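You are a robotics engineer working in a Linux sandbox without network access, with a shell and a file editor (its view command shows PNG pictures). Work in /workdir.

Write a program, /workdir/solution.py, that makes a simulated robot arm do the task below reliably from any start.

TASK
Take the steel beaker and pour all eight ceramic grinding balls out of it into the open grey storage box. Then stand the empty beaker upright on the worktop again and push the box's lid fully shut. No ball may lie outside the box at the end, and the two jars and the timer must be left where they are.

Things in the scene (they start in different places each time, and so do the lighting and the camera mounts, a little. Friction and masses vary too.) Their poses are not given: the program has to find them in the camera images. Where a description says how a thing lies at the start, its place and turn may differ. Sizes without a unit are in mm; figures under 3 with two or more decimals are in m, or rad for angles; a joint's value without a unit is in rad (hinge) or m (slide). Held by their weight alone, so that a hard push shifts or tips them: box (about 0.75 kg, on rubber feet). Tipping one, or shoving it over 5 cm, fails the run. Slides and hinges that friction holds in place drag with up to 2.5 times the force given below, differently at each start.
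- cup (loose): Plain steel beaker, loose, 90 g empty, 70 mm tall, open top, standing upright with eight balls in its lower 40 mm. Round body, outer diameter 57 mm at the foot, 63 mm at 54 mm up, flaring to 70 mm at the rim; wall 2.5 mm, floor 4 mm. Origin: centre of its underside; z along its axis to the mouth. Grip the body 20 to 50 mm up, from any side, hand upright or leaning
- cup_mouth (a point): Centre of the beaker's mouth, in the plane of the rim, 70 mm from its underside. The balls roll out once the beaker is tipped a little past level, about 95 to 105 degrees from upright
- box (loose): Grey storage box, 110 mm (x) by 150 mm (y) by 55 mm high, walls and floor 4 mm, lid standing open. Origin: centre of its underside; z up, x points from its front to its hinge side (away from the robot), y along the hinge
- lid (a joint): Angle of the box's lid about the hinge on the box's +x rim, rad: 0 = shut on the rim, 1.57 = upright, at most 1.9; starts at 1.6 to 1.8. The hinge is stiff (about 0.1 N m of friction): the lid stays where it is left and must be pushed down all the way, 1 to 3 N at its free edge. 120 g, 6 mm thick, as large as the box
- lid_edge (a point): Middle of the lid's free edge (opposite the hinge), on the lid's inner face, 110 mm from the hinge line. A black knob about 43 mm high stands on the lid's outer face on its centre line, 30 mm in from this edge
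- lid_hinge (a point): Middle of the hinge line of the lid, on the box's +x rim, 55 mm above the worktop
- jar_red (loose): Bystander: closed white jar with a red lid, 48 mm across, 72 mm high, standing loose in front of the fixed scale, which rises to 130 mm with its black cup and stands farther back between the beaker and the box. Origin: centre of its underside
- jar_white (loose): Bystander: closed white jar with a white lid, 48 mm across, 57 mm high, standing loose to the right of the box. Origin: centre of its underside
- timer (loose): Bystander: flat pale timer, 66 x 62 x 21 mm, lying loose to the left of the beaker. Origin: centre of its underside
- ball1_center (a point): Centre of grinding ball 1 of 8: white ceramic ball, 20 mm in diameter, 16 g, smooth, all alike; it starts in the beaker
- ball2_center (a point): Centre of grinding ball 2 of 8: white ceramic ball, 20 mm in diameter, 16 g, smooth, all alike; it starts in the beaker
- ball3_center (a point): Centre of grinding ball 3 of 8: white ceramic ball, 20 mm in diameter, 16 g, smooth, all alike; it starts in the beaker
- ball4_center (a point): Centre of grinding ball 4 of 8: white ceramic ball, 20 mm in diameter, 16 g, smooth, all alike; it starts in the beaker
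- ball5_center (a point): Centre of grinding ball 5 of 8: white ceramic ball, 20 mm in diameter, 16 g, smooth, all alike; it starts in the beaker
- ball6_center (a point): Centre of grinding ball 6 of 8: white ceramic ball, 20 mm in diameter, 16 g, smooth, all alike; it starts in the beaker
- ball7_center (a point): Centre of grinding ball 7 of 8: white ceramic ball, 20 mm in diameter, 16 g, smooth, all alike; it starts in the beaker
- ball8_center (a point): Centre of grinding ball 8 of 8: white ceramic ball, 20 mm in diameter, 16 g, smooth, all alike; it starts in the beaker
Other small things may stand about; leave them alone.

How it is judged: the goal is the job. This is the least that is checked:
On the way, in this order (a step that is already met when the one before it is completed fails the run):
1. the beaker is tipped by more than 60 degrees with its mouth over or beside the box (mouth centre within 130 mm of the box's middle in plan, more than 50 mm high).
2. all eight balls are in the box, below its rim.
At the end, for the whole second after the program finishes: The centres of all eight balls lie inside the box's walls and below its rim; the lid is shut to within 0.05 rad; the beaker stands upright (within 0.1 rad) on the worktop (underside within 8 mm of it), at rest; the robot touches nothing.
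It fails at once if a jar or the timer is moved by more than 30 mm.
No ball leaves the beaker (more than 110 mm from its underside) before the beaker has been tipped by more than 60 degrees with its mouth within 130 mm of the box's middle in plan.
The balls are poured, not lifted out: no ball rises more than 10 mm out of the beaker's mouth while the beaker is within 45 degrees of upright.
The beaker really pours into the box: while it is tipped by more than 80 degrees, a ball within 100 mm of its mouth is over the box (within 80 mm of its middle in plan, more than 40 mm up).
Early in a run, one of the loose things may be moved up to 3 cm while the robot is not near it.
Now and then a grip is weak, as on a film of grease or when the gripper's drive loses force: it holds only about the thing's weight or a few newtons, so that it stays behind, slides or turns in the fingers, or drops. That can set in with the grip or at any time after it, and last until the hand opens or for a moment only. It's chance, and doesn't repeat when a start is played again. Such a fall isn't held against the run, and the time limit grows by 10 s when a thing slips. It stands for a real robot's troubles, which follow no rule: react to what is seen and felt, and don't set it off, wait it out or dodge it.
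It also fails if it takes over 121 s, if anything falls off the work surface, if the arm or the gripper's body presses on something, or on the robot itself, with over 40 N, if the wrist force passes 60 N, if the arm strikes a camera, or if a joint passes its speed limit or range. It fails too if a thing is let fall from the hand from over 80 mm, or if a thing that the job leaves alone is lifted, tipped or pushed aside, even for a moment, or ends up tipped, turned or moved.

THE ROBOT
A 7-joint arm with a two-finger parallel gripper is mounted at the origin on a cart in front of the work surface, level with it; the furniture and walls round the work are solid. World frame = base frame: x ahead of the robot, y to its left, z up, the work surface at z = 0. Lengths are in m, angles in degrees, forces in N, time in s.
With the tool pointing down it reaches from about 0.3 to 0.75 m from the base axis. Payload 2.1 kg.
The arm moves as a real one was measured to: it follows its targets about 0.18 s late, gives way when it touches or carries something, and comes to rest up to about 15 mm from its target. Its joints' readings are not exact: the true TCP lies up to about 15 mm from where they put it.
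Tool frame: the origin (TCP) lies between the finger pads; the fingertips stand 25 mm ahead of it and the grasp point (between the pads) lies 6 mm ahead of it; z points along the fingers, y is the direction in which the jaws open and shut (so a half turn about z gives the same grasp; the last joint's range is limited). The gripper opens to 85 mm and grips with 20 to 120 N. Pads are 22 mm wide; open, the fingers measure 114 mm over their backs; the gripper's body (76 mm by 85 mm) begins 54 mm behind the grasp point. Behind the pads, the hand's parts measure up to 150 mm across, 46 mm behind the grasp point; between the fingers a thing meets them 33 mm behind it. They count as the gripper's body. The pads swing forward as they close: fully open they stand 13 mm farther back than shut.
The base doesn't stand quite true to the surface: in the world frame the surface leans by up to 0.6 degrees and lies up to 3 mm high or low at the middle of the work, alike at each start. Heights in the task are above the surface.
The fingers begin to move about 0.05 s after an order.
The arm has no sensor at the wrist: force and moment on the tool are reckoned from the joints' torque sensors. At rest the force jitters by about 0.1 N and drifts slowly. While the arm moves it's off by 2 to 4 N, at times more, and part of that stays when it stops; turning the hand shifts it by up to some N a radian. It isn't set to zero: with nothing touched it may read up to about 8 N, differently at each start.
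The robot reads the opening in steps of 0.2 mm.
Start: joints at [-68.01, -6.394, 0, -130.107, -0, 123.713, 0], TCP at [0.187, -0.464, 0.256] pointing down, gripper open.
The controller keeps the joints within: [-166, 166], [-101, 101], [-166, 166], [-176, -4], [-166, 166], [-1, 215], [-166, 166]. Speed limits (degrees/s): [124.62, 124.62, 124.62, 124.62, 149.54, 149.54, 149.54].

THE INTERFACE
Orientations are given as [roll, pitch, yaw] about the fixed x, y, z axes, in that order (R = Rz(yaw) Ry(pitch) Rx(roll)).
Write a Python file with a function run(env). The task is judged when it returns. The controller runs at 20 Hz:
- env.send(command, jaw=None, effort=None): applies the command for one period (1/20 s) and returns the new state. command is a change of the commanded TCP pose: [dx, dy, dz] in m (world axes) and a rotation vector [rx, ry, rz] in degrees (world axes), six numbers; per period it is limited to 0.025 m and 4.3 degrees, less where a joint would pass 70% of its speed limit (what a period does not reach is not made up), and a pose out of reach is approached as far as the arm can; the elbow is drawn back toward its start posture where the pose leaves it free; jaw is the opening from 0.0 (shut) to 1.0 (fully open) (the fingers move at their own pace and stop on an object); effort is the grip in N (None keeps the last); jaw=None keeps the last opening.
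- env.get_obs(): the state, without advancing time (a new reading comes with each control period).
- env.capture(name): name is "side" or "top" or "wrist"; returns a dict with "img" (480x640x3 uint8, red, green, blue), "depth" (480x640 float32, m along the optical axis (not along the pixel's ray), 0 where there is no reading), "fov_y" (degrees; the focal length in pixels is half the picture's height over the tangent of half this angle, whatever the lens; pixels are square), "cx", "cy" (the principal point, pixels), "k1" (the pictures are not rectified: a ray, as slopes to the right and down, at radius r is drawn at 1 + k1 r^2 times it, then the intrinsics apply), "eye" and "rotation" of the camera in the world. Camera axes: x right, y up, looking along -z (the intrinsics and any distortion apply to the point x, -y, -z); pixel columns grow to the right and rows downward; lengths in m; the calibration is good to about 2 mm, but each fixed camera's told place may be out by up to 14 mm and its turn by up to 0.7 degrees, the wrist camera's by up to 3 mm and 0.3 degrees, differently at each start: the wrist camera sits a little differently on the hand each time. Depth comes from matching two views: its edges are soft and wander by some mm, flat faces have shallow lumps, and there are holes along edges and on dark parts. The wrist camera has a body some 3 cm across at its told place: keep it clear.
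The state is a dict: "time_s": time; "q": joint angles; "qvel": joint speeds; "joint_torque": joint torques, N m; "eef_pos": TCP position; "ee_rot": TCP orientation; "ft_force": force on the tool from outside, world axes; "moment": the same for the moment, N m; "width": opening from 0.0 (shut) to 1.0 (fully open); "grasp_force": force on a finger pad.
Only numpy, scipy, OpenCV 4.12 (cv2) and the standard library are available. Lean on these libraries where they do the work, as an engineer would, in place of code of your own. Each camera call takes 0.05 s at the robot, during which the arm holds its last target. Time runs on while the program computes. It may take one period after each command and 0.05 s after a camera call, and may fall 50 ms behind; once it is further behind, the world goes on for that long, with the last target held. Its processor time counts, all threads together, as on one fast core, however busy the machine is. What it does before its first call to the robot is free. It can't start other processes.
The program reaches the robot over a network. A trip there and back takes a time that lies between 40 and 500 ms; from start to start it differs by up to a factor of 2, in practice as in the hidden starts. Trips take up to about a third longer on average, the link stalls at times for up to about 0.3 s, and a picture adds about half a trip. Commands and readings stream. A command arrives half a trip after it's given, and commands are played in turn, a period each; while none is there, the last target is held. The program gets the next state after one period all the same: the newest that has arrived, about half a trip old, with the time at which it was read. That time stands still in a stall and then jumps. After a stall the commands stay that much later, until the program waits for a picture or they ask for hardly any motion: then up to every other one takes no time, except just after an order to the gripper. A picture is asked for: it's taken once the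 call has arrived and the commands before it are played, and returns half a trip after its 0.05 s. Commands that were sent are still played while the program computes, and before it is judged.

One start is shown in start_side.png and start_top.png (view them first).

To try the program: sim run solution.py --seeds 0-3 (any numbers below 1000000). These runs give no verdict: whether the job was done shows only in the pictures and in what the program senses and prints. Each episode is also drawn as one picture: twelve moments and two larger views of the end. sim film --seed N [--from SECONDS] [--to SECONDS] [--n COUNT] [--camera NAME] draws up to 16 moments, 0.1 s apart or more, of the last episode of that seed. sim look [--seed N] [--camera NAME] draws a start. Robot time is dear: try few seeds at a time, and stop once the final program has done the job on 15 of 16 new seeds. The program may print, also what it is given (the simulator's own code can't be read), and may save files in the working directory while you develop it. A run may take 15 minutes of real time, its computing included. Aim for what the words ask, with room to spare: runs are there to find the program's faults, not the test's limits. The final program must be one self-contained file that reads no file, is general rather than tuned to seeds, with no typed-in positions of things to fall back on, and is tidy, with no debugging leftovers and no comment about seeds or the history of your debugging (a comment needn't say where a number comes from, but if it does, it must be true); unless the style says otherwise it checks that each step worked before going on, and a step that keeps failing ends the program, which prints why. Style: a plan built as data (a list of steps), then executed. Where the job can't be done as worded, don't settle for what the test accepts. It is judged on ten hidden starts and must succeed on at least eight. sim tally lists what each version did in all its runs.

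View /workdir/start_side.png

View /workdir/start_top.png

```bash
cd /workdir; ls -la; sim --help; sim run --help; sim look --help; sim film --help; python3 -V; nproc
```

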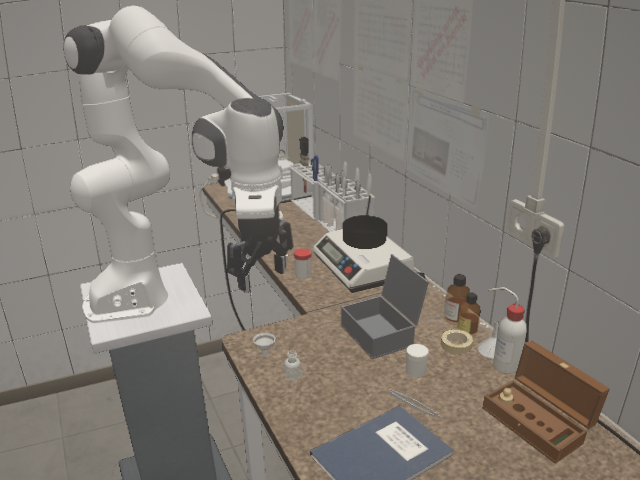

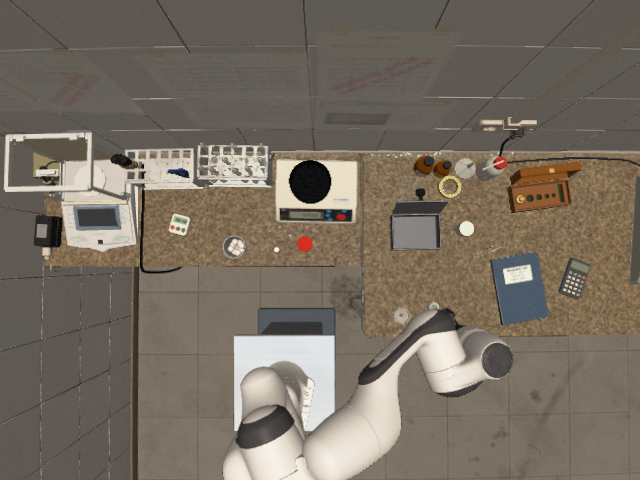

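```text
total 820
drwxr-xr-x  3 agent agent   4096 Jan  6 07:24 .
drwxr-xr-x 23 root  root    4096 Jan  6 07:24 ..
drwxr-xr-x  2 agent agent   4096 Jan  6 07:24 pics
-rw-r--r--  1 agent agent 347722 Jan  1  1970 start_side.png
-rw-r--r--  1 agent agent 477366 Jan  1  1970 start_top.png
usage: sim [-h] {run,look,film,tally} ...

positional arguments:
  {run,look,film,tally}

options:
  -h, --help            show this help message and exit
usage: sim run [-h] [--seeds SEEDS] [--film] program

positional arguments:
  program

options:
  -h, --help     show this help message and exit
  --seeds SEEDS
  --film
usage: sim look [-h] [--seed SEED] [--camera CAMERA]

options:
  -h, --help       show this help message and exit
  --seed SEED
  --camera CAMERA
usage: sim film [-h] [--seed SEED] [--from START] [--to STOP] [--n N]
                [--camera CAMERA]

options:
  -h, --help       show this help message and exit
  --seed SEED
  --from START
  --to STOP
  --n N
  --camera CAMERA
Python 3.13.15
4
```

```bash
cd /workdir; mkdir -p d; cat > cap.py <<'E'
import numpy as np, pickle, time, os
def run(env):
    o=env.get_obs(); print(o)
    out={'obs':o}
    for n in ['top','side','wrist']:
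        c=env.capture(n); out[n]=c
        print(n,{k:v for k,v in c.items() if k not in('img','depth')}, env.get_obs()['time_s'])
    k=len(os.listdir('d'))
    pickle.dump(out,open(f'd/s{k}_{int(time.time()*1000)%100000}.pkl','wb'))
E
sim run cap.py --seeds 0-5; ls d pics; sim tally
```

```text
seed 0: ran (2.26 s)
  peaks (forces smoothed over 0.04 s; joint_speed as a share of its limit): {'wrist_N': 0.08, 'joint_speed': 0.0}
  printed:
    {'time_s': 0.0, 'q': array([-6.80102463e+01, -6.46134737e+00,  3.80454068e-04, -1.30068013e+02,
           -5.37022407e-06,  1.23706607e+02,  3.18550322e-04]), 'qvel': array([-0.09931741, -0.05195046, -0.06180282,  0.020077  ,  0.05793877,
            0.15210731,  0.01773089]), 'joint_torque': array([ -1.55109301, -27.683953  ,  -1.64366337,  24.41099661,
             0.22776787,   3.06510603,   0.21729854]), 'eef_pos': array([ 0.18735098, -0.46394017,  0.25720175]), 'ee_rot': array([ 1.79999953e+02, -9.99417429e-02, -6.80101837e+01]), 'ft_force': array([ 2.3878259 ,  2.21964244, -3.56673221]), 'moment': array([ 0.3416432 , -0.2307508 ,  0.08396843]), 'grasp_force': 0.0, 'width': 1.0008196721311475}
    top {'fov_y': 53.10041505557865, 'cx': 324.037611484083, 'cy': 234.33454177365772, 'k1': -0.049067155118279936, 'eye': array([ 0.39589003, -0.10143917,  1.51272939]), 'rotation': array([  3.57321294,   0.10142489, -90.17223828])} 0.225
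    side {'fov_y': 44.00685579488323, 'cx': 325.1524852429684, 'cy': 238.6249159351852, 'k1': -0.18481025986725497, 'eye': array([-0.12159018, -1.38972665,  0.76808837]), 'rotation': array([ 64.90991949,   1.85572461, -25.50480299])} 0.55
    wrist {'fov_y': 66.82002159064481, 'cx': 319.62861554189163, 'cy': 238.19901985136016, 'k1': -0.011293044140932296, 'eye': array([ 0.14210314, -0.40616622,  0.37514703]), 'rotation': array([-1.60577486e+01, -6.96933007e-03,  2.19280032e+01])} 0.85
seed 1: ran (2.75 s)
  peaks (forces smoothed over 0.04 s; joint_speed as a share of its limit): {'wrist_N': 0.08, 'joint_speed': 0.0}
  printed:
    {'time_s': 0.0, 'q': array([-6.80100370e+01, -6.46115559e+00,  8.86164040e-05, -1.30068221e+02,
            5.37443696e-05,  1.23707161e+02, -9.50758539e-05]), 'qvel': array([-0.08477472, -0.01501724,  0.12793478,  0.10611083,  0.07042231,
            0.07661941,  0.04622266]), 'joint_torque': array([  0.98792283, -26.46171376,   0.87862289,  21.84253605,
             0.64513577,   2.1009221 ,   0.06532277]), 'eef_pos': array([ 0.1873508 , -0.46394106,  0.25719928]), 'ee_rot': array([-1.79999965e+02, -1.00095178e-01, -6.80098837e+01]), 'ft_force': array([-0.32416358, -3.80565563, -0.96531739]), 'moment': array([-0.01935489,  0.00931228, -0.06188436]), 'grasp_force': 0.0, 'width': 1.0008196721311475}
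    top {'fov_y': 53.10041505557865, 'cx': 324.037611484083, 'cy': 234.33454177365772, 'k1': -0.049067155118279936, 'eye': array([ 0.38572963, -0.10908165,  1.50191343]), 'rotation': array([  2.28037574,   0.1533046 , -91.08986277])} 0.3167
    side {'fov_y': 44.00685579488323, 'cx': 325.1524852429684, 'cy': 238.6249159351852, 'k1': -0.18481025986725497, 'eye': array([-0.10369012, -1.38562962,  0.79219315]), 'rotation': array([ 63.07966234,   0.93542618, -25.04021398])} 0.8167
    wrist {'fov_y': 66.82002159064481, 'cx': 319.62861554189163, 'cy': 238.19901985136016, 'k1': -0.011293044140932296, 'eye': array([ 0.14210453, -0.40616594,  0.37514492]), 'rotation': array([-1.60577553e+01, -6.96381363e-03,  2.19280066e+01])} 1.325
seed 2: ran (2.58 s)
  peaks (forces smoothed over 0.04 s; joint_speed as a share of its limit): {'wrist_N': 0.08, 'joint_speed': 0.0}
  printed:
    {'time_s': 0.0, 'q': array([-6.80097553e+01, -6.46114843e+00,  2.23206736e-04, -1.30068032e+02,
           -1.73930170e-04,  1.23707329e+02,  4.43862807e-05]), 'qvel': array([ 0.06212632,  0.02466197,  0.080158  , -0.05242491,  0.05814557,
            0.02587561,  0.01548121]), 'joint_torque': array([  0.16399921, -27.48573876,   0.07511   ,  23.84531327,
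             0.36322279,   2.68516518,   0.12376392]), 'eef_pos': array([ 0.18735431, -0.46394186,  0.25720097]), 'ee_rot': array([ 1.79999830e+02, -1.00444687e-01, -6.80094814e+01]), 'ft_force': array([-0.19971806, -0.06103539, -3.51052259]), 'moment': array([ 0.08732245, -0.26036147, -0.00312453]), 'grasp_force': 0.0, 'width': 1.0008196721311475}
    top {'fov_y': 53.10041505557865, 'cx': 324.037611484083, 'cy': 234.33454177365772, 'k1': -0.049067155118279936, 'eye': array([ 0.37916283, -0.1205307 ,  1.53971668]), 'rotation': array([  3.65812391,   0.53959724, -91.75887774])} 0.3
    side {'fov_y': 44.00685579488323, 'cx': 325.1524852429684, 'cy': 238.6249159351852, 'k1': -0.18481025986725497, 'eye': array([-0.0964116 , -1.38574472,  0.78866631]), 'rotation': array([ 65.4418705 ,   1.08390807, -24.74113576])} 0.7417
    wrist {'fov_y': 66.82002159064481, 'cx': 319.62861554189163, 'cy': 238.19901985136016, 'k1': -0.011293044140932296, 'eye': array([ 0.14210379, -0.40616268,  0.37514175]), 'rotation': array([-1.60577607e+01, -6.97249172e-03,  2.19280151e+01])} 1.1583
seed 3: ran (2.44 s)
  peaks (forces smoothed over 0.04 s; joint_speed as a share of its limit): {'wrist_N': 0.08, 'joint_speed': 0.0}
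  printed:
    {'time_s': 0.0, 'q': array([-6.80099583e+01, -6.46118608e+00,  1.41947969e-05, -1.30068056e+02,
            3.35391917e-04,  1.23707050e+02,  1.10373269e-04]), 'qvel': array([ 0.01021497,  0.04428954,  0.00093389, -0.0292699 ,  0.00996419,
           -0.05937903,  0.00251221]), 'joint_torque': array([ -0.93891171, -24.48568849,  -1.05970318,  21.25302647,
             0.46406943,   2.17424827,   0.20177303]), 'eef_pos': array([ 0.18735186, -0.46394139,  0.25720068]), 'ee_rot': array([-1.79999722e+02, -1.00180408e-01, -6.80102407e+01]), 'ft_force': array([1.56137307, 1.11361336, 2.33320878]), 'moment': array([-0.02253422, -0.12468093,  0.06548418]), 'grasp_force': 0.0, 'width': 1.0008196721311475}
    top {'fov_y': 53.10041505557865, 'cx': 324.037611484083, 'cy': 234.33454177365772, 'k1': -0.049067155118279936, 'eye': array([ 0.39345563, -0.12044104,  1.53289007]), 'rotation': array([ 2.69075794e+00,  5.18506078e-02, -9.06988065e+01])} 0.2583
    side {'fov_y': 44.00685579488323, 'cx': 325.1524852429684, 'cy': 238.6249159351852, 'k1': -0.18481025986725497, 'eye': array([-0.12208128, -1.38462444,  0.78686345]), 'rotation': array([ 63.96150185,  -1.56457946, -24.52570641])} 0.6333
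    wrist {'fov_y': 66.82002159064481, 'cx': 319.62861554189163, 'cy': 238.19901985136016, 'k1': -0.011293044140932296, 'eye': array([ 0.1421033 , -0.40616544,  0.37514583]), 'rotation': array([-1.60577615e+01, -6.96784893e-03,  2.19280010e+01])} 1.0417
seed 4: ran (2.42 s)
  peaks (forces smoothed over 0.04 s; joint_speed as a share of its limit): {'wrist_N': 0.08, 'joint_speed': 0.0}
  printed:
    {'time_s': 0.0, 'q': array([-6.80099877e+01, -6.46114678e+00,  1.64114066e-04, -1.30067888e+02,
            9.73968109e-05,  1.23707036e+02, -3.43742102e-04]), 'qvel': array([-0.02862142, -0.05492597, -0.02509673,  0.04353151,  0.04810616,
           -0.01878992,  0.00225436]), 'joint_torque': array([  2.48678123, -26.24175329,   2.30503695,  22.89956446,
             1.57774604,   2.59039372,   0.36170898]), 'eef_pos': array([ 0.18735257, -0.46394224,  0.25720165]), 'ee_rot': array([-1.79999938e+02, -1.00294639e-01, -6.80095349e+01]), 'ft_force': array([-5.15594808, -1.44998003, -0.97401384]), 'moment': array([-0.24173072,  0.72985385,  0.24816607]), 'grasp_force': 0.0, 'width': 1.0008196721311475}
    top {'fov_y': 53.10041505557865, 'cx': 324.037611484083, 'cy': 234.33454177365772, 'k1': -0.049067155118279936, 'eye': array([ 0.38922719, -0.11102705,  1.49492457]), 'rotation': array([ 3.76388780e+00, -6.12112469e-02, -9.21570528e+01])} 0.2833
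    side {'fov_y': 44.00685579488323, 'cx': 325.1524852429684, 'cy': 238.6249159351852, 'k1': -0.18481025986725497, 'eye': array([-0.11408913, -1.38710621,  0.79357496]), 'rotation': array([ 64.36800463,  -0.60382567, -24.8264086 ])} 0.6167
    wrist {'fov_y': 66.82002159064481, 'cx': 319.62861554189163, 'cy': 238.19901985136016, 'k1': -0.011293044140932296, 'eye': array([ 0.14210538, -0.40616678,  0.37514493]), 'rotation': array([-1.60577643e+01, -6.96529603e-03,  2.19279957e+01])} 1.0167
seed 5: ran (2.85 s)
  peaks (forces smoothed over 0.04 s; joint_speed as a share of its limit): {'wrist_N': 0.08, 'joint_speed': 0.0}
  printed:
    {'time_s': 0.0, 'q': array([-6.80099425e+01, -6.46136867e+00,  1.09700827e-04, -1.30068375e+02,
            1.37149896e-04,  1.23706773e+02, -4.07123591e-04]), 'qvel': array([-0.04864639, -0.09891847,  0.05080147,  0.0185267 ,  0.05380033,
           -0.1242976 , -0.05540524]), 'joint_torque': array([  0.86865683, -25.61594168,   0.69530632,  21.46633   ,
             0.98213321,   1.58081065,  -0.02898524]), 'eef_pos': array([ 0.18735101, -0.46393826,  0.25719932]), 'ee_rot': array([-1.79999899e+02, -9.97666669e-02, -6.80095025e+01]), 'ft_force': array([-0.47786988, -2.25206148, -0.79679216]), 'moment': array([-0.82500959,  0.23448622, -0.15807313]), 'grasp_force': 0.0, 'width': 1.0008196721311475}
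    top {'fov_y': 53.10041505557865, 'cx': 324.037611484083, 'cy': 234.33454177365772, 'k1': -0.049067155118279936, 'eye': array([ 0.36526114, -0.11299906,  1.52876354]), 'rotation': array([ 4.21140926e+00,  2.11546535e-02, -9.14711212e+01])} 0.45
    side {'fov_y': 44.00685579488323, 'cx': 325.1524852429684, 'cy': 238.6249159351852, 'k1': -0.18481025986725497, 'eye': array([-0.09617266, -1.39575229,  0.78145143]), 'rotation': array([ 65.03680216,   1.40868916, -23.67096511])} 0.95
    wrist {'fov_y': 66.82002159064481, 'cx': 319.62861554189163, 'cy': 238.19901985136016, 'k1': -0.011293044140932296, 'eye': array([ 0.14210271, -0.40616289,  0.37514318]), 'rotation': array([-1.60577533e+01, -6.96632635e-03,  2.19279960e+01])} 1.4
6 run
d:
s0_14448.pkl
s1_15182.pkl
s2_15556.pkl
s3_16026.pkl
s4_38110.pkl
s5_39285.pkl

pics:
version 1, cap.py: 6 runs, on seeds 0-5; peak wrist force 0 N, highest fall 0 mm, largest shift of a thing to be left alone 0 mm
The program as it stands hasn't run.
```

```bash
cd /workdir; cat > lib.py <<'E'
import numpy as np, cv2, pickle, glob
from scipy.spatial.transform import Rotation as Rot
def cloud(c):
    h,w=c['depth'].shape; f=h/2/np.tan(np.radians(c['fov_y'])/2)
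    u,v=np.meshgrid(np.arange(w),np.arange(h))
    xd=(u-c['cx'])/f; yd=(v-c['cy'])/f; x,y=xd.copy(),yd.copy()
    for _ in range(8):
        s=1+c['k1']*(x*x+y*y); x=xd/s; y=yd/s
    d=c['depth']; P=np.stack([x*d,-y*d,-d],-1)
    R=Rot.from_euler('xyz',c['rotation'],degrees=True).as_matrix()
    W=P@R.T+c['eye']; W[d<=0]=np.nan
    return W
def hm(c,x0=0.1,x1=0.8,y0=-0.7,y1=0.5,res=0.0015,zmax=0.2):
    W=cloud(c).reshape(-1,3); col=c['img'].reshape(-1,3); ok=np.isfinite(W[:,0])&(W[:,2]<0.3)
    W=W[ok];col=col[ok];o=np.argsort(W[:,2]);W=W[o];col=col[o]
    H=int((x1-x0)/res);Wd=int((y1-y0)/res)
    a=np.zeros((H,Wd,3),np.uint8);b=a.copy()
    r=((x1-W[:,0])/res).astype(int);cc=((y1-W[:,1])/res).astype(int)
    cm=cv2.applyColorMap(np.clip((W[:,2]+.02)/zmax*255,0,255).astype(np.uint8)[:,None],cv2.COLORMAP_TURBO)[:,0]
    for dr in(0,1):
      for dc in (0,1):
        k=(r+dr>=0)&(r+dr<H)&(cc+dc>=0)&(cc+dc<Wd)
        a[r[k]+dr,cc[k]+dc]=col[k][:,::-1]; b[r[k]+dr,cc[k]+dc]=cm[k]
    for im in(a,b):
        for x in np.arange(np.ceil(x0*10)/10,x1,.1): cv2.putText(im,f'{x:.1f}',(0,int((x1-x)/res)),0,.4,(255,255,255)); im[min(H-1,int((x1-x)/res)),::4]=255
        for y in np.arange(np.ceil(y0*10)/10,y1,.1): cv2.putText(im,f'{y:.1f}',(int((y1-y)/res),12),0,.4,(255,255,255)); im[::4,min(Wd-1,int((y1-y)/res))]=255
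    return a,b
E
cat > v.py <<'E'
from lib import *
fs=sorted(glob.glob('d/s*.pkl'))
D=[pickle.load(open(f,'rb')) for f in fs]
cv2.imwrite('a.png',np.vstack([np.hstack(hm(d['top'],x0=.2)) for d in D[:3]]))
cv2.imwrite('b.png',np.vstack([np.hstack([cv2.resize(d['top']['img'][120:340,130:560,::-1],None,fx=2,fy=2,interpolation=cv2.INTER_CUBIC) for d in D[i:i+2]]) for i in (0,2,4)]))
cv2.imwrite('c.png',np.hstack([D[0]['wrist']['img'][...,::-1],D[0]['side']['img'][...,::-1]]))
E
python3 v.py
```

View /workdir/a.png

View /workdir/b.png

View /workdir/c.png

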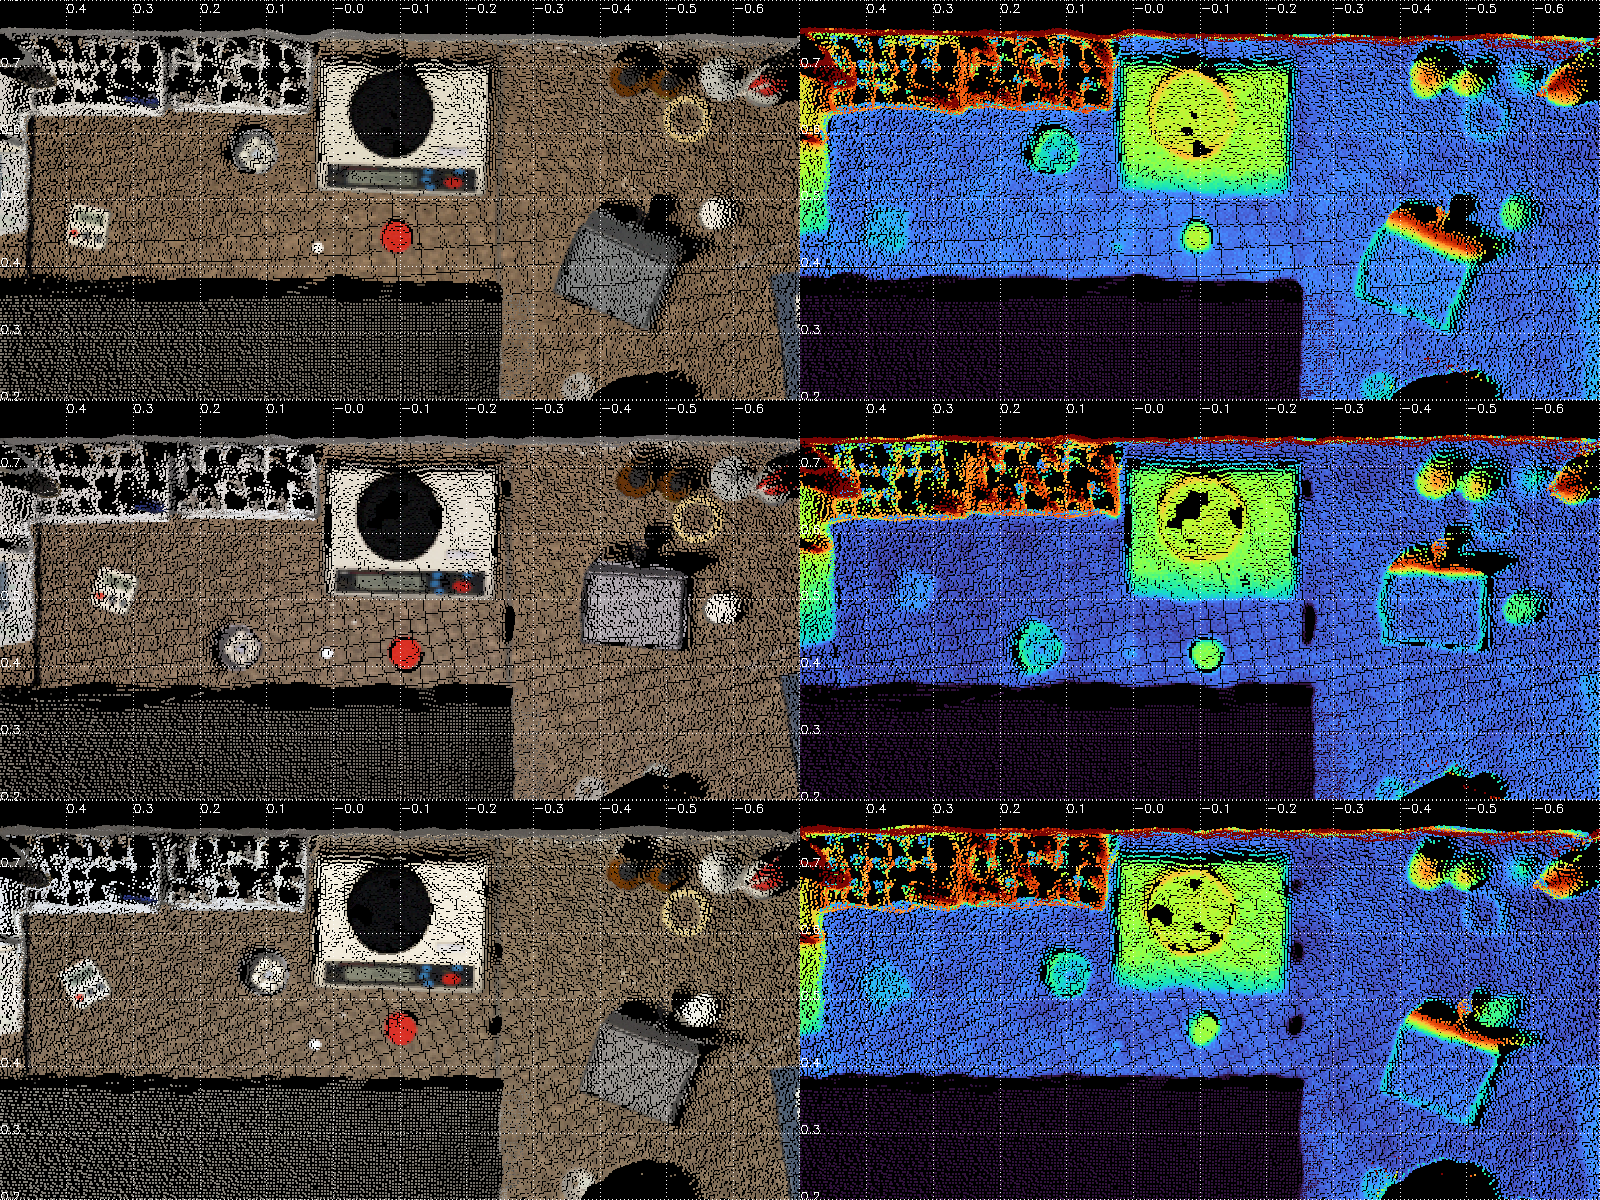

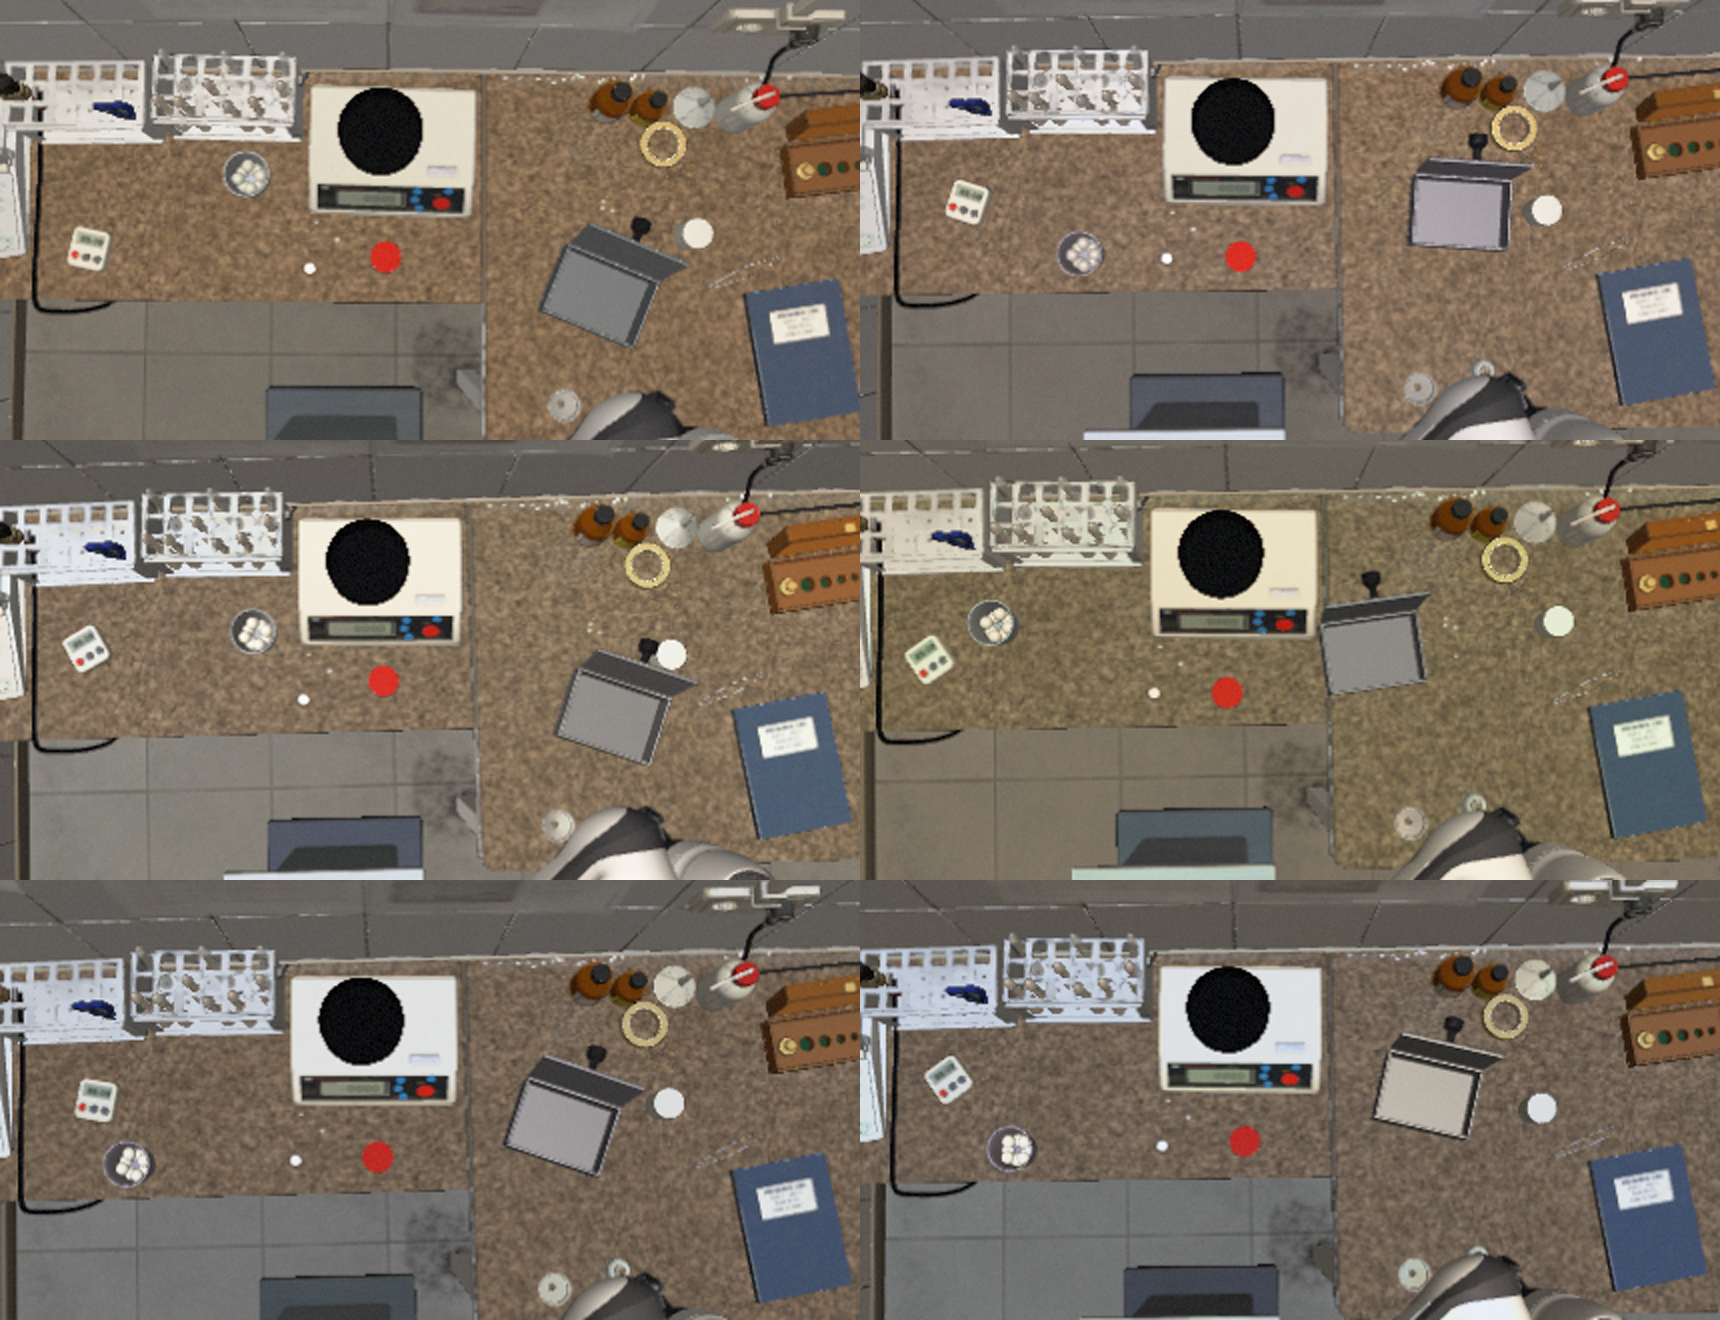

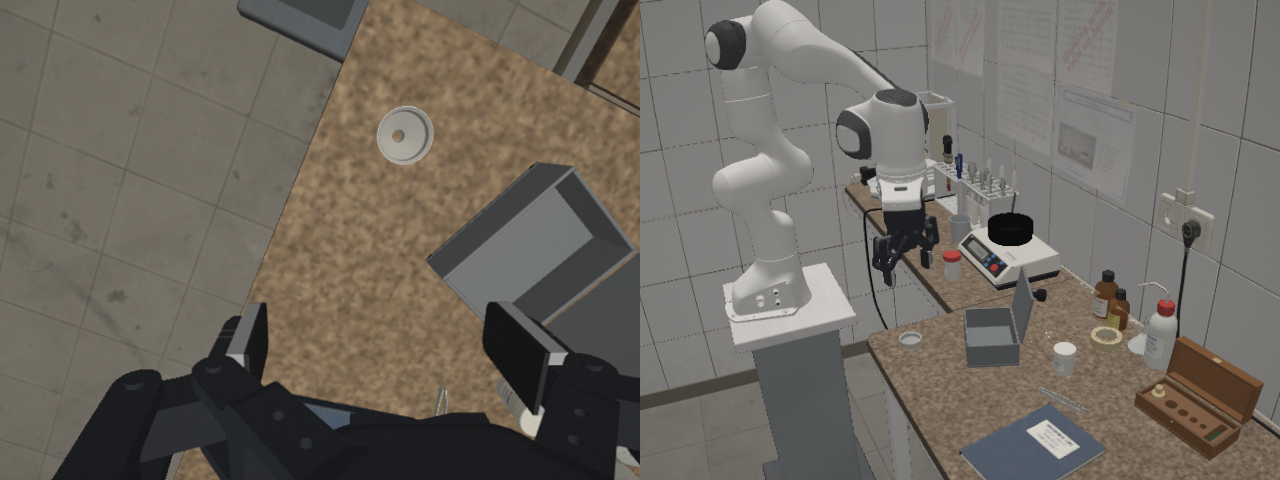

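```bash
cd /workdir; cat > kin.py <<'E'
import numpy as np
from scipy.spatial.transform import Rotation as Rot
DH=[(0,.333,0),(0,0,-90),(0,.316,90),(.0825,0,90),(-.0825,.384,-90),(0,0,90),(.088,0,90)]
TOOL=.107+.1378
Q0=np.radians([-68.01,-6.394,0,-130.107,0,123.713,0])
LO=np.radians([-166,-101,-166,-176,-166,-1,-166]);HI=np.radians([166,101,166,-4,166,215,166])
def fk(q,tool=None):
    T=np.eye(4);F=[]
    for (a,d,al),t in zip(DH,q):
        al=np.radians(al);ca,sa,c,s=np.cos(al),np.sin(al),np.cos(t),np.sin(t)
        T=T@np.array([[c,-s,0,a],[s*ca,c*ca,-sa,-sa*d],[s*sa,c*sa,ca,ca*d],[0,0,0,1]]);F.append(T)
    p=T[:3,3]+T[:3,2]*(TOOL if tool is None else tool)
    J=np.array([np.r_[np.cross(f[:3,2],p-f[:3,3]),f[:3,2]] for f in F]).T
    return p,T[:3,:3],J,F
def ik(q,p,R,n=60):
    for _ in range(n):
        p0,R0,J,_=fk(q);e=np.r_[p-p0,Rot.from_matrix(R@R0.T).as_rotvec()]
        Jp=J.T@np.linalg.inv(J@J.T+1e-4*np.eye(6))
        dq=Jp@e+.2*(np.eye(7)-np.linalg.pinv(J)@J)@(Q0-q)
        q=np.clip(q+dq*min(1,.2/np.abs(dq).max()),LO,HI)
    return q,np.linalg.norm(e)
def hand(az,lean):
    # az: pointing azimuth; camera on the az side / top
    return (Rot.from_euler('z',az,degrees=True)*Rot.from_euler('y',-lean,degrees=True)*Rot.from_euler('y',180,degrees=True)).as_matrix()
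if __name__=='__main__':
    np.set_printoptions(precision=3,suppress=True,linewidth=150)
    p,R,_,_=fk(np.radians([-68.0102463,-6.46134737,0,-130.068013,0,123.706607,0]),0);print(p,R,p[2]-.25720175)
E
python3 kin.py
```

```text
[ 0.187 -0.464  0.513] [[ 0.374 -0.927  0.001]
 [-0.927 -0.374 -0.002]
 [ 0.002  0.    -1.   ]] 0.2553996088573268
```

```bash
cd /workdir; sed -i 's/^TOOL=.*/TOOL=.2554/' kin.py; cat > k2.py <<'E'
from kin import *
from scipy.spatial.transform import Slerp
np.set_printoptions(precision=0,suppress=True,linewidth=150)
def path(q,p,R,n=15):
    p0,R0,_,_=fk(q);s=Slerp([0,1],Rot.from_matrix([R0,R]));m=99
    for t in np.linspace(0,1,n)[1:]:
        q,e=ik(q,p0+(np.array(p)-p0)*t,s(t).as_matrix(),8);m=min(m,np.degrees(np.minimum(q-LO,HI-q)).min())
    q,e=ik(q,np.array(p),R,20)
    return q,e,m
print(hand(0,55))
for cup in [(.41,.11),(.41,.33),(.58,.11),(.58,.3)]:
  for az in (-90,-70,-50,-30,-10):
    q,e,m=path(Q0,(.42,-.3,.28),hand(-130,0))
    q,e,m=path(q,(.42,0,.28),hand(az-20,20))
    q,e,m=path(q,(*cup,.2),hand(az,55))
    q,e,m=path(q,(*cup,.04),hand(az,55))
    F=fk(q)[3]
    print(cup,az,np.degrees(q),round(e,4),round(m),F[5][:3,3]*1000,F[3][:3,3]*1000)
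for box in [(.38,-.31),(.38,-.47),(.5,-.31),(.5,-.47)]:
  for az in (-90,-110,-130,-150):
    q,e,m=path(Q0,(.42,-.3,.28),hand(-130,0))
    q,e,m=path(q,(*box,.2),hand(az,55))
    s=''
    for l in (55,0,-40,-65):
        q,e,m=path(q,(*box,.12),hand(az,l))
        s+=f' {np.degrees(q)} {e:.3f} {m:.0f}'
    print(box,az,s)
E
python3 k2.py
```

```text
[[-1.  0.  1.]
 [ 0.  1.  0.]
 [-1.  0. -1.]]
(0.41, 0.11) -90 [   8.   34.   28. -124.  -56.   98.  -14.] 0.0 49 [389. 270. 256.] [228.  72. 555.]
(0.41, 0.11) -70 [   6.   29.   32. -135.  -71.  105.  -16.] 0.0 36 [332. 253. 256.] [207.  65. 577.]
(0.41, 0.11) -50 [   1.   23.   36. -146.  -89.  112.  -17.] 0.0 22 [287. 217. 255.] [186.  50. 597.]
(0.41, 0.11) -30 [  -7.   19.   39. -155. -112.  119.  -17.] 0.0 13 [258. 169. 256.] [167.  31. 612.]
(0.41, 0.11) -10 [ -17.   15.   40. -161. -140.  125.  -15.] 0.0 12 [248. 116. 256.] [152.   9. 622.]
(0.41, 0.33) -90 [ 36.  53.  22. -85. -43.  81. -17.] 0.0 48 [384. 491. 255.] [222. 200. 464.]
(0.41, 0.33) -70 [  35.   46.   25. -100.  -56.   90.  -22.] 0.0 55 [324. 471. 253.] [209. 188. 500.]
(0.41, 0.33) -50 [  31.   39.   29. -115.  -71.   99.  -25.] 0.0 57 [277. 432. 252.] [199. 167. 531.]
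(0.41, 0.33) -30 [  25.   34.   33. -128.  -88.  108.  -26.] 0.0 43 [249. 378. 251.] [192. 139. 557.]
(0.41, 0.33) -10 [  16.   29.   37. -138. -109.  117.  -27.] 0.0 32 [241. 319. 251.] [190. 106. 577.]
(0.58, 0.11) -90 [ 16.  49.  15. -92. -57.  95. -32.] 0.0 52 [534. 276. 248.] [273. 100. 482.]
(0.58, 0.11) -70 [  12.   41.   18. -108.  -73.  107.  -33.] 0.0 60 [478. 250. 247.] [255.  79. 521.]
(0.58, 0.11) -50 [   5.   35.   22. -121.  -93.  117.  -32.] 0.0 50 [437. 207. 247.] [240.  51. 549.]
(0.58, 0.11) -30 [  -5.   31.   26. -130. -116.  127.  -31.] 0.0 40 [414. 154. 248.] [228.  18. 566.]
(0.58, 0.11) -10 [ -16.   30.   30. -134. -143.  136.  -29.] 0.0 23 [410.  97. 250.] [221. -22. 573.]
(0.58, 0.3) -90 [ 41.  72.   2. -46. -40.  77. -41.] 0.0 29 [522. 471. 241.] [244. 217. 350.]
(0.58, 0.3) -70 [ 35.  56.  12. -78. -58.  94. -39.] 0.0 45 [469. 441. 242.] [242. 190. 442.]
(0.58, 0.3) -50 [ 28.  47.  18. -97. -76. 107. -39.] 0.0 54 [428. 395. 242.] [238. 157. 491.]
(0.58, 0.3) -30 [  20.   41.   22. -111.  -95.  119.  -39.] 0.0 60 [405. 337. 243.] [236. 121. 523.]
(0.58, 0.3) -10 [  10.   37.   26. -120. -119.  130.  -38.] 0.0 47 [404. 276. 244.] [239.  80. 541.]
(0.38, -0.31) -90  [ -43.    7.   20. -147.  -94.  129.  -32.] 0.000 27 [ -62.    6.   22. -139.   -4.  144. -126.] 0.000 29 [ -86.   31.   39. -112.    8.  106. -141.] 0.000 25 [ -89.   53.   42.  -92.    8.   83. -137.] 0.000 26
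(0.38, -0.31) -110  [ -37.   14.   18. -137.  -73.  116.  -33.] 0.000 38 [ -60.    6.   21. -139.   -4.  144. -107.] 0.000 35 [ -85.   23.   34. -122.   23.  116. -137.] 0.000 29 [-100.   46.   45. -109.   20.  101. -135.] 0.000 29
(0.38, -0.31) -130  [ -32.   22.   15. -124.  -57.  104.  -31.] 0.000 51 [ -59.    6.   20. -139.   -3.  144.  -87.] 0.000 37 [ -77.   14.   23. -132.   42.  126. -135.] 0.000 31 [ -96.   31.   35. -123.   45.  111. -143.] 0.000 23
(0.38, -0.31) -150  [ -31.   30.   11. -110.  -44.   93.  -27.] 0.000 65 [ -58.    6.   18. -139.   -3.  144.  -67.] 0.000 37 [ -67.    8.   15. -140.   61.  136. -132.] 0.000 34 [ -79.   19.   16. -136.   73.  115. -151.] 0.000 15
(0.38, -0.47) -90  [ -49.   18.    7. -131. -107.  139.  -38.] 0.000 43 [ -78.   24.   29. -115.  -16.  135. -130.] 0.000 36 [ -80.   53.   31.  -71.   -1.   86. -142.] 0.000 24 [ -71.   85.   33.  -20.    5.   47. -137.] 0.035 16
(0.38, -0.47) -110  [ -42.   23.    5. -124.  -83.  126.  -42.] 0.000 51 [ -75.   24.   25. -115.  -14.  135. -112.] 0.000 52 [ -88.   46.   34.  -86.    7.  101. -130.] 0.000 36 [ -88.   67.   37.  -60.   14.   76. -129.] 0.000 34
(0.38, -0.47) -130  [ -37.   30.    3. -111.  -63.  112.  -42.] 0.000 65 [ -72.   23.   22. -115.  -12.  136.  -93.] 0.000 60 [ -95.   38.   36. -101.   17.  117. -122.] 0.000 44 [-101.   55.   40.  -89.   24.  100. -127.] 0.000 39
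(0.38, -0.47) -150  [-34.  40.   1. -94. -48.  97. -41.] 0.000 61 [ -69.   23.   19. -115.  -10.  136.  -74.] 0.000 61 [ -98.   31.   38. -115.   30.  133. -116.] 0.000 50 [-108.   45.   42. -109.   41.  121. -130.] 0.000 36
(0.5, -0.31) -90  [ -31.   21.   14. -127.  -86.  124.  -40.] 0.000 47 [ -64.   23.   33. -118.  -18.  136. -110.] 0.000 49 [ -75.   46.   40.  -91.    3.  102. -129.] 0.000 37 [ -73.   66.   41.  -67.   10.   78. -129.] 0.000 35
(0.5, -0.31) -110  [ -25.   28.   11. -114.  -67.  110.  -40.] 0.000 61 [ -61.   22.   30. -118.  -16.  137.  -91.] 0.000 57 [ -84.   40.   45. -105.   11.  119. -119.] 0.000 47 [ -88.   57.   47.  -92.   18.  102. -125.] 0.000 41
(0.5, -0.31) -130  [-21.  37.   8. -98. -52.  96. -38.] 0.000 64 [ -57.   21.   26. -118.  -14.  137.  -73.] 0.000 58 [ -99.   41.   59. -119.    8.  138. -103.] 0.000 56 [-109.   62.   63. -114.   13.  130. -114.] 0.000 39
(0.5, -0.31) -150  [-19.  47.   4. -79. -39.  82. -35.] 0.000 54 [ -54.   21.   23. -119.  -12.  137.  -54.] 0.000 56 [-111.   49.   69. -131.  -14.  158.  -72.] 0.000 45 [-124.   79.   71. -131.  -18.  158.  -85.] 0.000 22
(0.5, -0.47) -90  [ -37.   29.    3. -113.  -92.  136.  -48.] 0.000 61 [ -66.   37.   27.  -94.  -20.  126. -122.] 0.000 44 [ -58.   77.   25.  -22.    2.   67. -135.] 0.016 18 [ -65.   85.   38.  -22.    4.   53. -129.] 0.105 17
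(0.5, -0.47) -110  [ -30.   36.    1. -102.  -71.  121.  -50.] 0.000 65 [ -64.   37.   24.  -94.  -18.  127. -103.] 0.000 63 [ -73.   59.   33.  -63.    6.   95. -122.] 0.000 42 [ -72.   82.   39.  -32.   14.   70. -119.] 0.027 19
(0.5, -0.47) -130  [-26.  46.  -2. -84. -54. 104. -51.] 0.000 55 [-61.  36.  21. -94. -16. 127. -84.] 0.000 57 [ -83.   50.   38.  -85.   12.  117. -110.] 0.000 51 [ -88.   64.   42.  -73.   23.  103. -119.] 0.000 37
(0.5, -0.47) -150  [-24.  62.  -7. -55. -39.  84. -52.] 0.000 39 [-59.  36.  18. -94. -13. 127. -65.] 0.000 42 [ -93.   45.   46. -102.   13.  138.  -97.] 0.000 56 [-107.   64.   58.  -99.   21.  134. -112.] 0.000 37
```

```bash
cd /workdir; cat > per.py <<'E'
from lib import *
from scipy import ndimage
CELL=.003; X0,Y0,NX,NY=.2,-.7,180,420
def level(P):
    A=np.c_[P[:,:2],np.ones(len(P))]; k=np.abs(P[:,2])<.035
    h,e=np.histogram(P[k,2],14); c=np.array([0,0,e[h.argmax()]+.0025])
    for tol in (.015,.01,.006,.005):
        k=np.abs(P[:,2]-A@c)<tol; c=np.linalg.lstsq(A[k],P[k,2],rcond=None)[0]
    return c
def hmap(c):
    W=cloud(c).reshape(-1,3); col=c['img'].reshape(-1,3)
    ij=np.nan_to_num((W[:,:2]-[X0,Y0])/CELL,nan=-1).round().astype(int)
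    k=(ij>=0).all(1)&(ij<[NX,NY]).all(1)&(W[:,2]<.3); W,col,ij=W[k],col[k],ij[k]
    pl=level(W); z=W[:,2]-W[:,:2]@pl[:2]-pl[2]; o=np.argsort(z)
    H=np.full((NX,NY),np.nan,np.float32); C=np.zeros((NX,NY,3),np.float32)
    H[ij[o,0],ij[o,1]]=z[o]; C[ij[o,0],ij[o,1]]=col[o]
    near=tuple(ndimage.distance_transform_edt(np.isnan(H),return_distances=False,return_indices=True))
    return np.clip(H[near],0,None),C[near],pl
def match(F,T,M):
    F=F.astype(np.float32);M=M.astype(np.float32);T=T.astype(np.float32)
    return (cv2.filter2D(F*F,-1,M)-2*cv2.filter2D(F,-1,T*M)+(T*T*M).sum())/M.sum()
def cup(H,C):
    g=np.arange(-18,19)*CELL; r=np.hypot(*np.meshgrid(g,g))
    cost=match(H,.045*(r<.035),(r<.031)|((r>.044)&(r<.053)))/.02**2
    V=C.min(2); V=V/np.percentile(V,98)
    cost+=match(V,np.where(r<.022,.8,.4),(r<.019)|((r>.027)&(r<.034)))/.3**2
    return cost
def box(H):
    g=np.arange(-38,39)*CELL; gx,gy=np.meshgrid(g,g,indexing='ij'); cs=[]; yaws=np.radians(np.arange(-48,49,4))
    Hc=np.minimum(H,.12)
    for a in yaws:
        x=gx*np.cos(a)+gy*np.sin(a); y=np.abs(-gx*np.sin(a)+gy*np.cos(a)); d=np.maximum(np.abs(x)-.053,y-.073)
        lid=(x>.055)&(x<.068)&(y<.07); wall=(np.abs(d)<.004)&(x<.045); low=((d<-.014)|((d>.012)&(d<.022)))&(x<.035)
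        cs.append(match(Hc,.12*lid+.04*wall,lid/lid.sum()+wall/wall.sum()+low/low.sum())/.02**2)
    cs=np.array(cs); return cs.min(0),yaws[cs.argmin(0)]
def peaks(c,n=3):
    c=c.copy();o=[]
    for _ in range(n):
        i,j=np.unravel_index(c.argmin(),c.shape);o.append((i,j,c[i,j]));c[max(0,i-20):i+20,max(0,j-20):j+20]=99
    return o
if __name__=='__main__':
  import time
  for f in sorted(glob.glob('d/s*.pkl')):
    d=pickle.load(open(f,'rb'));t=time.time();H,C,pl=hmap(d['top']);cc=cup(H,C);bc,ya=box(H)
    print(pl.round(4),round(time.time()-t,2));print('  cup',[(round(X0+i*CELL,3),round(Y0+j*CELL,3),round(float(v),2)) for i,j,v in peaks(cc)])
    print('  box',[(round(X0+i*CELL,3),round(Y0+j*CELL,3),round(np.degrees(ya[i,j])),round(float(v),2)) for i,j,v in peaks(bc)])
E
python3 per.py | sed 's/np.float64//g'
```

```text
[-0.0038  0.0029  0.012 ] 0.93
  cup [((0.569), (0.116), 0.6), ((0.482), (-0.577), 0.98), ((0.2), (-0.367), 1.31)]
  box [((0.389), (-0.421), -24, 0.36), ((0.596), (0.221), 4, 1.16), ((0.59), (0.296), 0, 1.46)]
[-0.005  -0.0067  0.0048] 0.87
  cup [((0.428), (0.143), 0.5), ((0.488), (-0.586), 0.85), ((0.209), (-0.388), 1.44)]
  box [((0.488), (-0.451), -4, 0.37), ((0.584), (0.233), 0, 1.28), ((0.587), (0.152), 0, 1.42)]
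[0.001  0.0056 0.0052] 0.81
  cup [((0.539), (0.098), 0.52), ((0.215), (-0.37), 1.7), ((0.344), (-0.49), 1.72)]
  box [((0.395), (-0.46), -20, 0.28), ((0.599), (0.239), 4, 1.25), ((0.605), (0.176), 4, 1.32)]
[-0.0032  0.0114  0.0019] 0.75
  cup [((0.521), (0.281), 0.74), ((0.512), (-0.586), 1.14), ((0.2), (-0.349), 1.29)]
  box [((0.473), (-0.298), 8, 0.41), ((0.575), (0.206), 0, 1.1), ((0.572), (0.266), 4, 1.24)]
[-0.0034  0.0057 -0.005 ] 0.78
  cup [((0.416), (0.281), 0.6), ((0.479), (-0.547), 0.94), ((0.506), (0.338), 1.69)]
  box [((0.455), (-0.382), -20, 0.26), ((0.575), (0.278), -4, 1.15), ((0.575), (0.128), 0, 1.39)]
[-0.0005  0.003  -0.0056] 0.77
  cup [((0.422), (0.254), 0.6), ((0.467), (-0.577), 0.77), ((0.533), (0.353), 1.73)]
  box [((0.494), (-0.397), -12, 0.21), ((0.584), (0.287), 4, 1.13), ((0.59), (0.224), 4, 1.37)]
```

```bash
cd /workdir; cat > mk.py <<'E'
import sys,re
src=''.join(re.sub(r'^from (lib|kin|per) import \*\n','',open(f).read().split("if __name__")[0],flags=re.M) for f in sys.argv[2:])
open(sys.argv[1],'w').write(src)
E
cat > e1.py <<'E'
from scipy.spatial.transform import Slerp
import time
class Arm:
    def __init__(s,env):
        s.env=env;s.o=env.get_obs();s.p=s.o['eef_pos'].copy();s.R=Rot.from_euler('xyz',s.o['ee_rot'],degrees=True);s.log=[]
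    def step(s,p,R,**k):
        s.o=s.env.send(np.r_[p-s.p,(R*s.R.inv()).as_rotvec(degrees=True)],**k);s.p,s.R=np.array(p),R;s.log.append((s.o,s.p,R.as_matrix()))
    def move(s,p,R,v=.25,w=45):
        p=np.array(p);R=Rot.from_matrix(R);p0,R0=s.p,s.R;rv=(R*R0.inv()).as_rotvec()
        n=int(max(np.linalg.norm(p-p0)/v,np.degrees(np.linalg.norm(rv))/w,.3)*1.57*20)
        for i in range(1,n+1):
            t=.5-.5*np.cos(np.pi*i/n);s.step(p0+(p-p0)*t,Rot.from_rotvec(rv*t)*R0)
    def wait(s,n,**k):
        for _ in range(n):s.step(s.p,s.R,**k)
def run(env):
    a=Arm(env);S={}
    def snap(n,cam='wrist'):
        a.wait(20);S[n]=env.capture(cam);S[n]['obs']=o=env.get_obs()
        print(n,round(o['time_s'],2),'err',((o['eef_pos']-a.p)*1000).round(1),(Rot.from_euler('xyz',o['ee_rot'],degrees=True)*a.R.inv()).as_rotvec(degrees=True).round(1),o['q'].round(),o['ft_force'].round(1))
    S['top']=env.capture('top');H,C,pl=hmap(S['top']);bc,ya=box(H);i,j,_=peaks(bc)[0];b=np.array([X0+i*CELL,Y0+j*CELL]);yaw=np.degrees(ya[i,j])
    cc=cup(H,C);cc[:,:j+60]=9;i,j,_=peaks(cc)[0];c=np.array([X0+i*CELL,Y0+j*CELL]);print(b,yaw,c)
    a.move([b[0]-.06,b[1]-.02,.27],hand(-135,0));snap('box0')
    a.move([b[0]-.02,b[1]+.18,.22],hand(-90,45));snap('box1')
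    az=np.degrees(np.arctan2(c[1],c[0]))-60;u=np.array([np.cos(np.radians(az)),np.sin(np.radians(az))])
    a.move([*(c-.06*u),.2],hand(az,35));snap('cup0')
    R=hand(az,60);g=np.r_[c,.04]
    a.move(g-.1*R[:,2]+[0,0,.03],R);snap('cup1');snap('side','side');snap('top1','top')
    for k in range(3):
        a.move(a.p+[.004,0,0],R);snap(f'n{k}')
    a.wait(20,jaw=.72);snap('j72');a.wait(20,jaw=0);snap('j0')
    pickle.dump((S,a.log),open(f'd/e_{c[0]:.2f}_{c[1]:.2f}.pkl','wb'))
E
python3 mk.py t.py lib.py kin.py per.py e1.py; sim run t.py --seeds 0-1; ls d pics
```

```text
seed 0: ran (30.15 s, 0.18 s of it while the program computed)
  peaks (forces smoothed over 0.04 s; joint_speed as a share of its limit): {'wrist_N': 1.5, 'joint_speed': 0.41}
  printed:
    [ 0.389 -0.421] -24.000000000000004 [0.569 0.116]
    box0 5.63 err [-1.8  6.3 -0.1] [-0.6 -0.4 -1.4] [ -56.   -0.    3. -121.   -0.  121.  -97.] [-5.3 -3.5 -5.2]
    box1 9.18 err [ 5.7  0.2 -4.5] [1.5 0.4 0. ] [ -42.  -17.   23. -154.  -57.  138.  -64.] [-1.8 -5.5 -0.7]
    cup0 13.24 err [-6.  -1.3 -2.3] [ 1.  -0.5 -1.3] [   9.    4.   18. -132.  -51.  133.  -66.] [ 1.3 -6.  -2.1]
    cup1 15.46 err [-2.6 -3.7 -0.1] [-0.4  0.7  0.3] [  36.   20.    3. -130.  -76.  116.  -35.] [-0.5 -7.  -1.2]
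    side 16.81 err [-0.2 -2.8  1.2] [-0.5  0.2  0.7] [  41.   20.   -3. -130.  -76.  118.  -35.] [-0.7 -5.9 -1.6]
    top1 18.17 err [ 0.4 -2.2  2.4] [-0.2 -0.1  0.5] [  45.   20.   -7. -130.  -75.  119.  -35.] [-0.5 -6.5 -2.1]
    n0 20.02 err [-1.7 -3.2  3.1] [ 0.2 -0.4  0.3] [  49.   20.  -10. -130.  -74.  120.  -35.] [ 0.2 -6.7 -2. ]
    n1 21.83 err [-3.7 -4.3  2.7] [ 0.4 -0.5  0.2] [  51.   20.  -13. -130.  -74.  121.  -35.] [ 0.8 -5.8 -1.5]
    n2 23.77 err [-4.  -4.3  2.4] [ 0.6 -0.7  0.1] [  52.   21.  -14. -129.  -74.  121.  -35.] [ 0.8 -5.5 -1.4]
    j72 26.29 err [-3.9 -4.2  2.4] [ 0.6 -0.8  0. ] [  53.   21.  -15. -129.  -73.  122.  -35.] [ 0.8 -5.7 -1.4]
    j0 28.75 err [-3.9 -4.1  2.3] [ 0.6 -0.8 -0. ] [  53.   21.  -16. -129.  -73.  122.  -35.] [ 0.8 -5.9 -1.4]
seed 1: ran (31.27 s, 0.13 s of it while the program computed)
  peaks (forces smoothed over 0.04 s; joint_speed as a share of its limit): {'wrist_N': 1.52, 'joint_speed': 0.39}
  printed:
    [ 0.473 -0.298] 8.0 [0.521 0.281]
    box0 5.84 err [-3.7  3.9 -0.4] [-0.8 -0.3 -1.4] [ -43.   -5.    5. -127.   -0.  122.  -81.] [-1.4  2.3 -0.4]
    box1 9.46 err [0.5 2.3 0.8] [1.4 0.2 0.1] [ -15.   -5.   18. -140.  -50.  120.  -55.] [-3.5  3.8 -2.6]
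    cup0 13.71 err [-5.6 -5.3 -1.1] [ 0.5 -0.2 -1.6] [  31.    5.   13. -130.  -50.  132.  -67.] [-6.4  2.2 -0.4]
    cup1 16.01 err [-1.5 -4.8  0.7] [-0.5  0.6  0.2] [  55.   21.   -0. -128.  -76.  117.  -36.] [-7.3  0.2 -6.2]
    side 17.57 err [ 0.9 -2.8  3. ] [-0.3  0.   0.6] [  60.   21.   -5. -128.  -75.  119.  -36.] [-7.9  0.4 -5.2]
    top1 19.04 err [ 1.2 -2.3  3.6] [-0.1 -0.1  0.5] [  63.   21.   -9. -128.  -74.  120.  -36.] [-7.7 -0.3 -4.8]
    n0 21.0 err [-0.2 -3.6  3.3] [ 0.2 -0.2  0.3] [  66.   21.  -12. -128.  -74.  121.  -36.] [-7.7 -1.4 -5.1]
    n1 22.92 err [-1.6 -5.1  2.9] [ 0.4 -0.3  0.2] [  68.   22.  -14. -128.  -74.  122.  -36.] [-7.1 -0.5 -4.4]
    n2 24.88 err [-2.3 -5.7  2.6] [ 0.6 -0.4  0.1] [  68.   22.  -15. -128.  -73.  122.  -36.] [-6.3  0.  -4.6]
    j72 27.36 err [-2.3 -5.6  2.5] [ 0.6 -0.4  0.1] [  69.   22.  -16. -128.  -73.  123.  -36.] [-6.1  0.1 -4.8]
    j0 29.82 err [-2.3 -5.6  2.5] [ 0.7 -0.4  0. ] [  70.   22.  -17. -128.  -73.  123.  -36.] [-5.8  0.2 -5. ]
seed 0 drawn, picture: /workdir/pics/film_8_0.png
seed 1 drawn, picture: /workdir/pics/film_8_1.png
2 run
d:
e_0.52_0.28.pkl
e_0.57_0.12.pkl
s0_14448.pkl
s1_15182.pkl
s2_15556.pkl
s3_16026.pkl
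s4_38110.pkl
s5_39285.pkl

pics:
film_8_0.png
film_8_1.png
```

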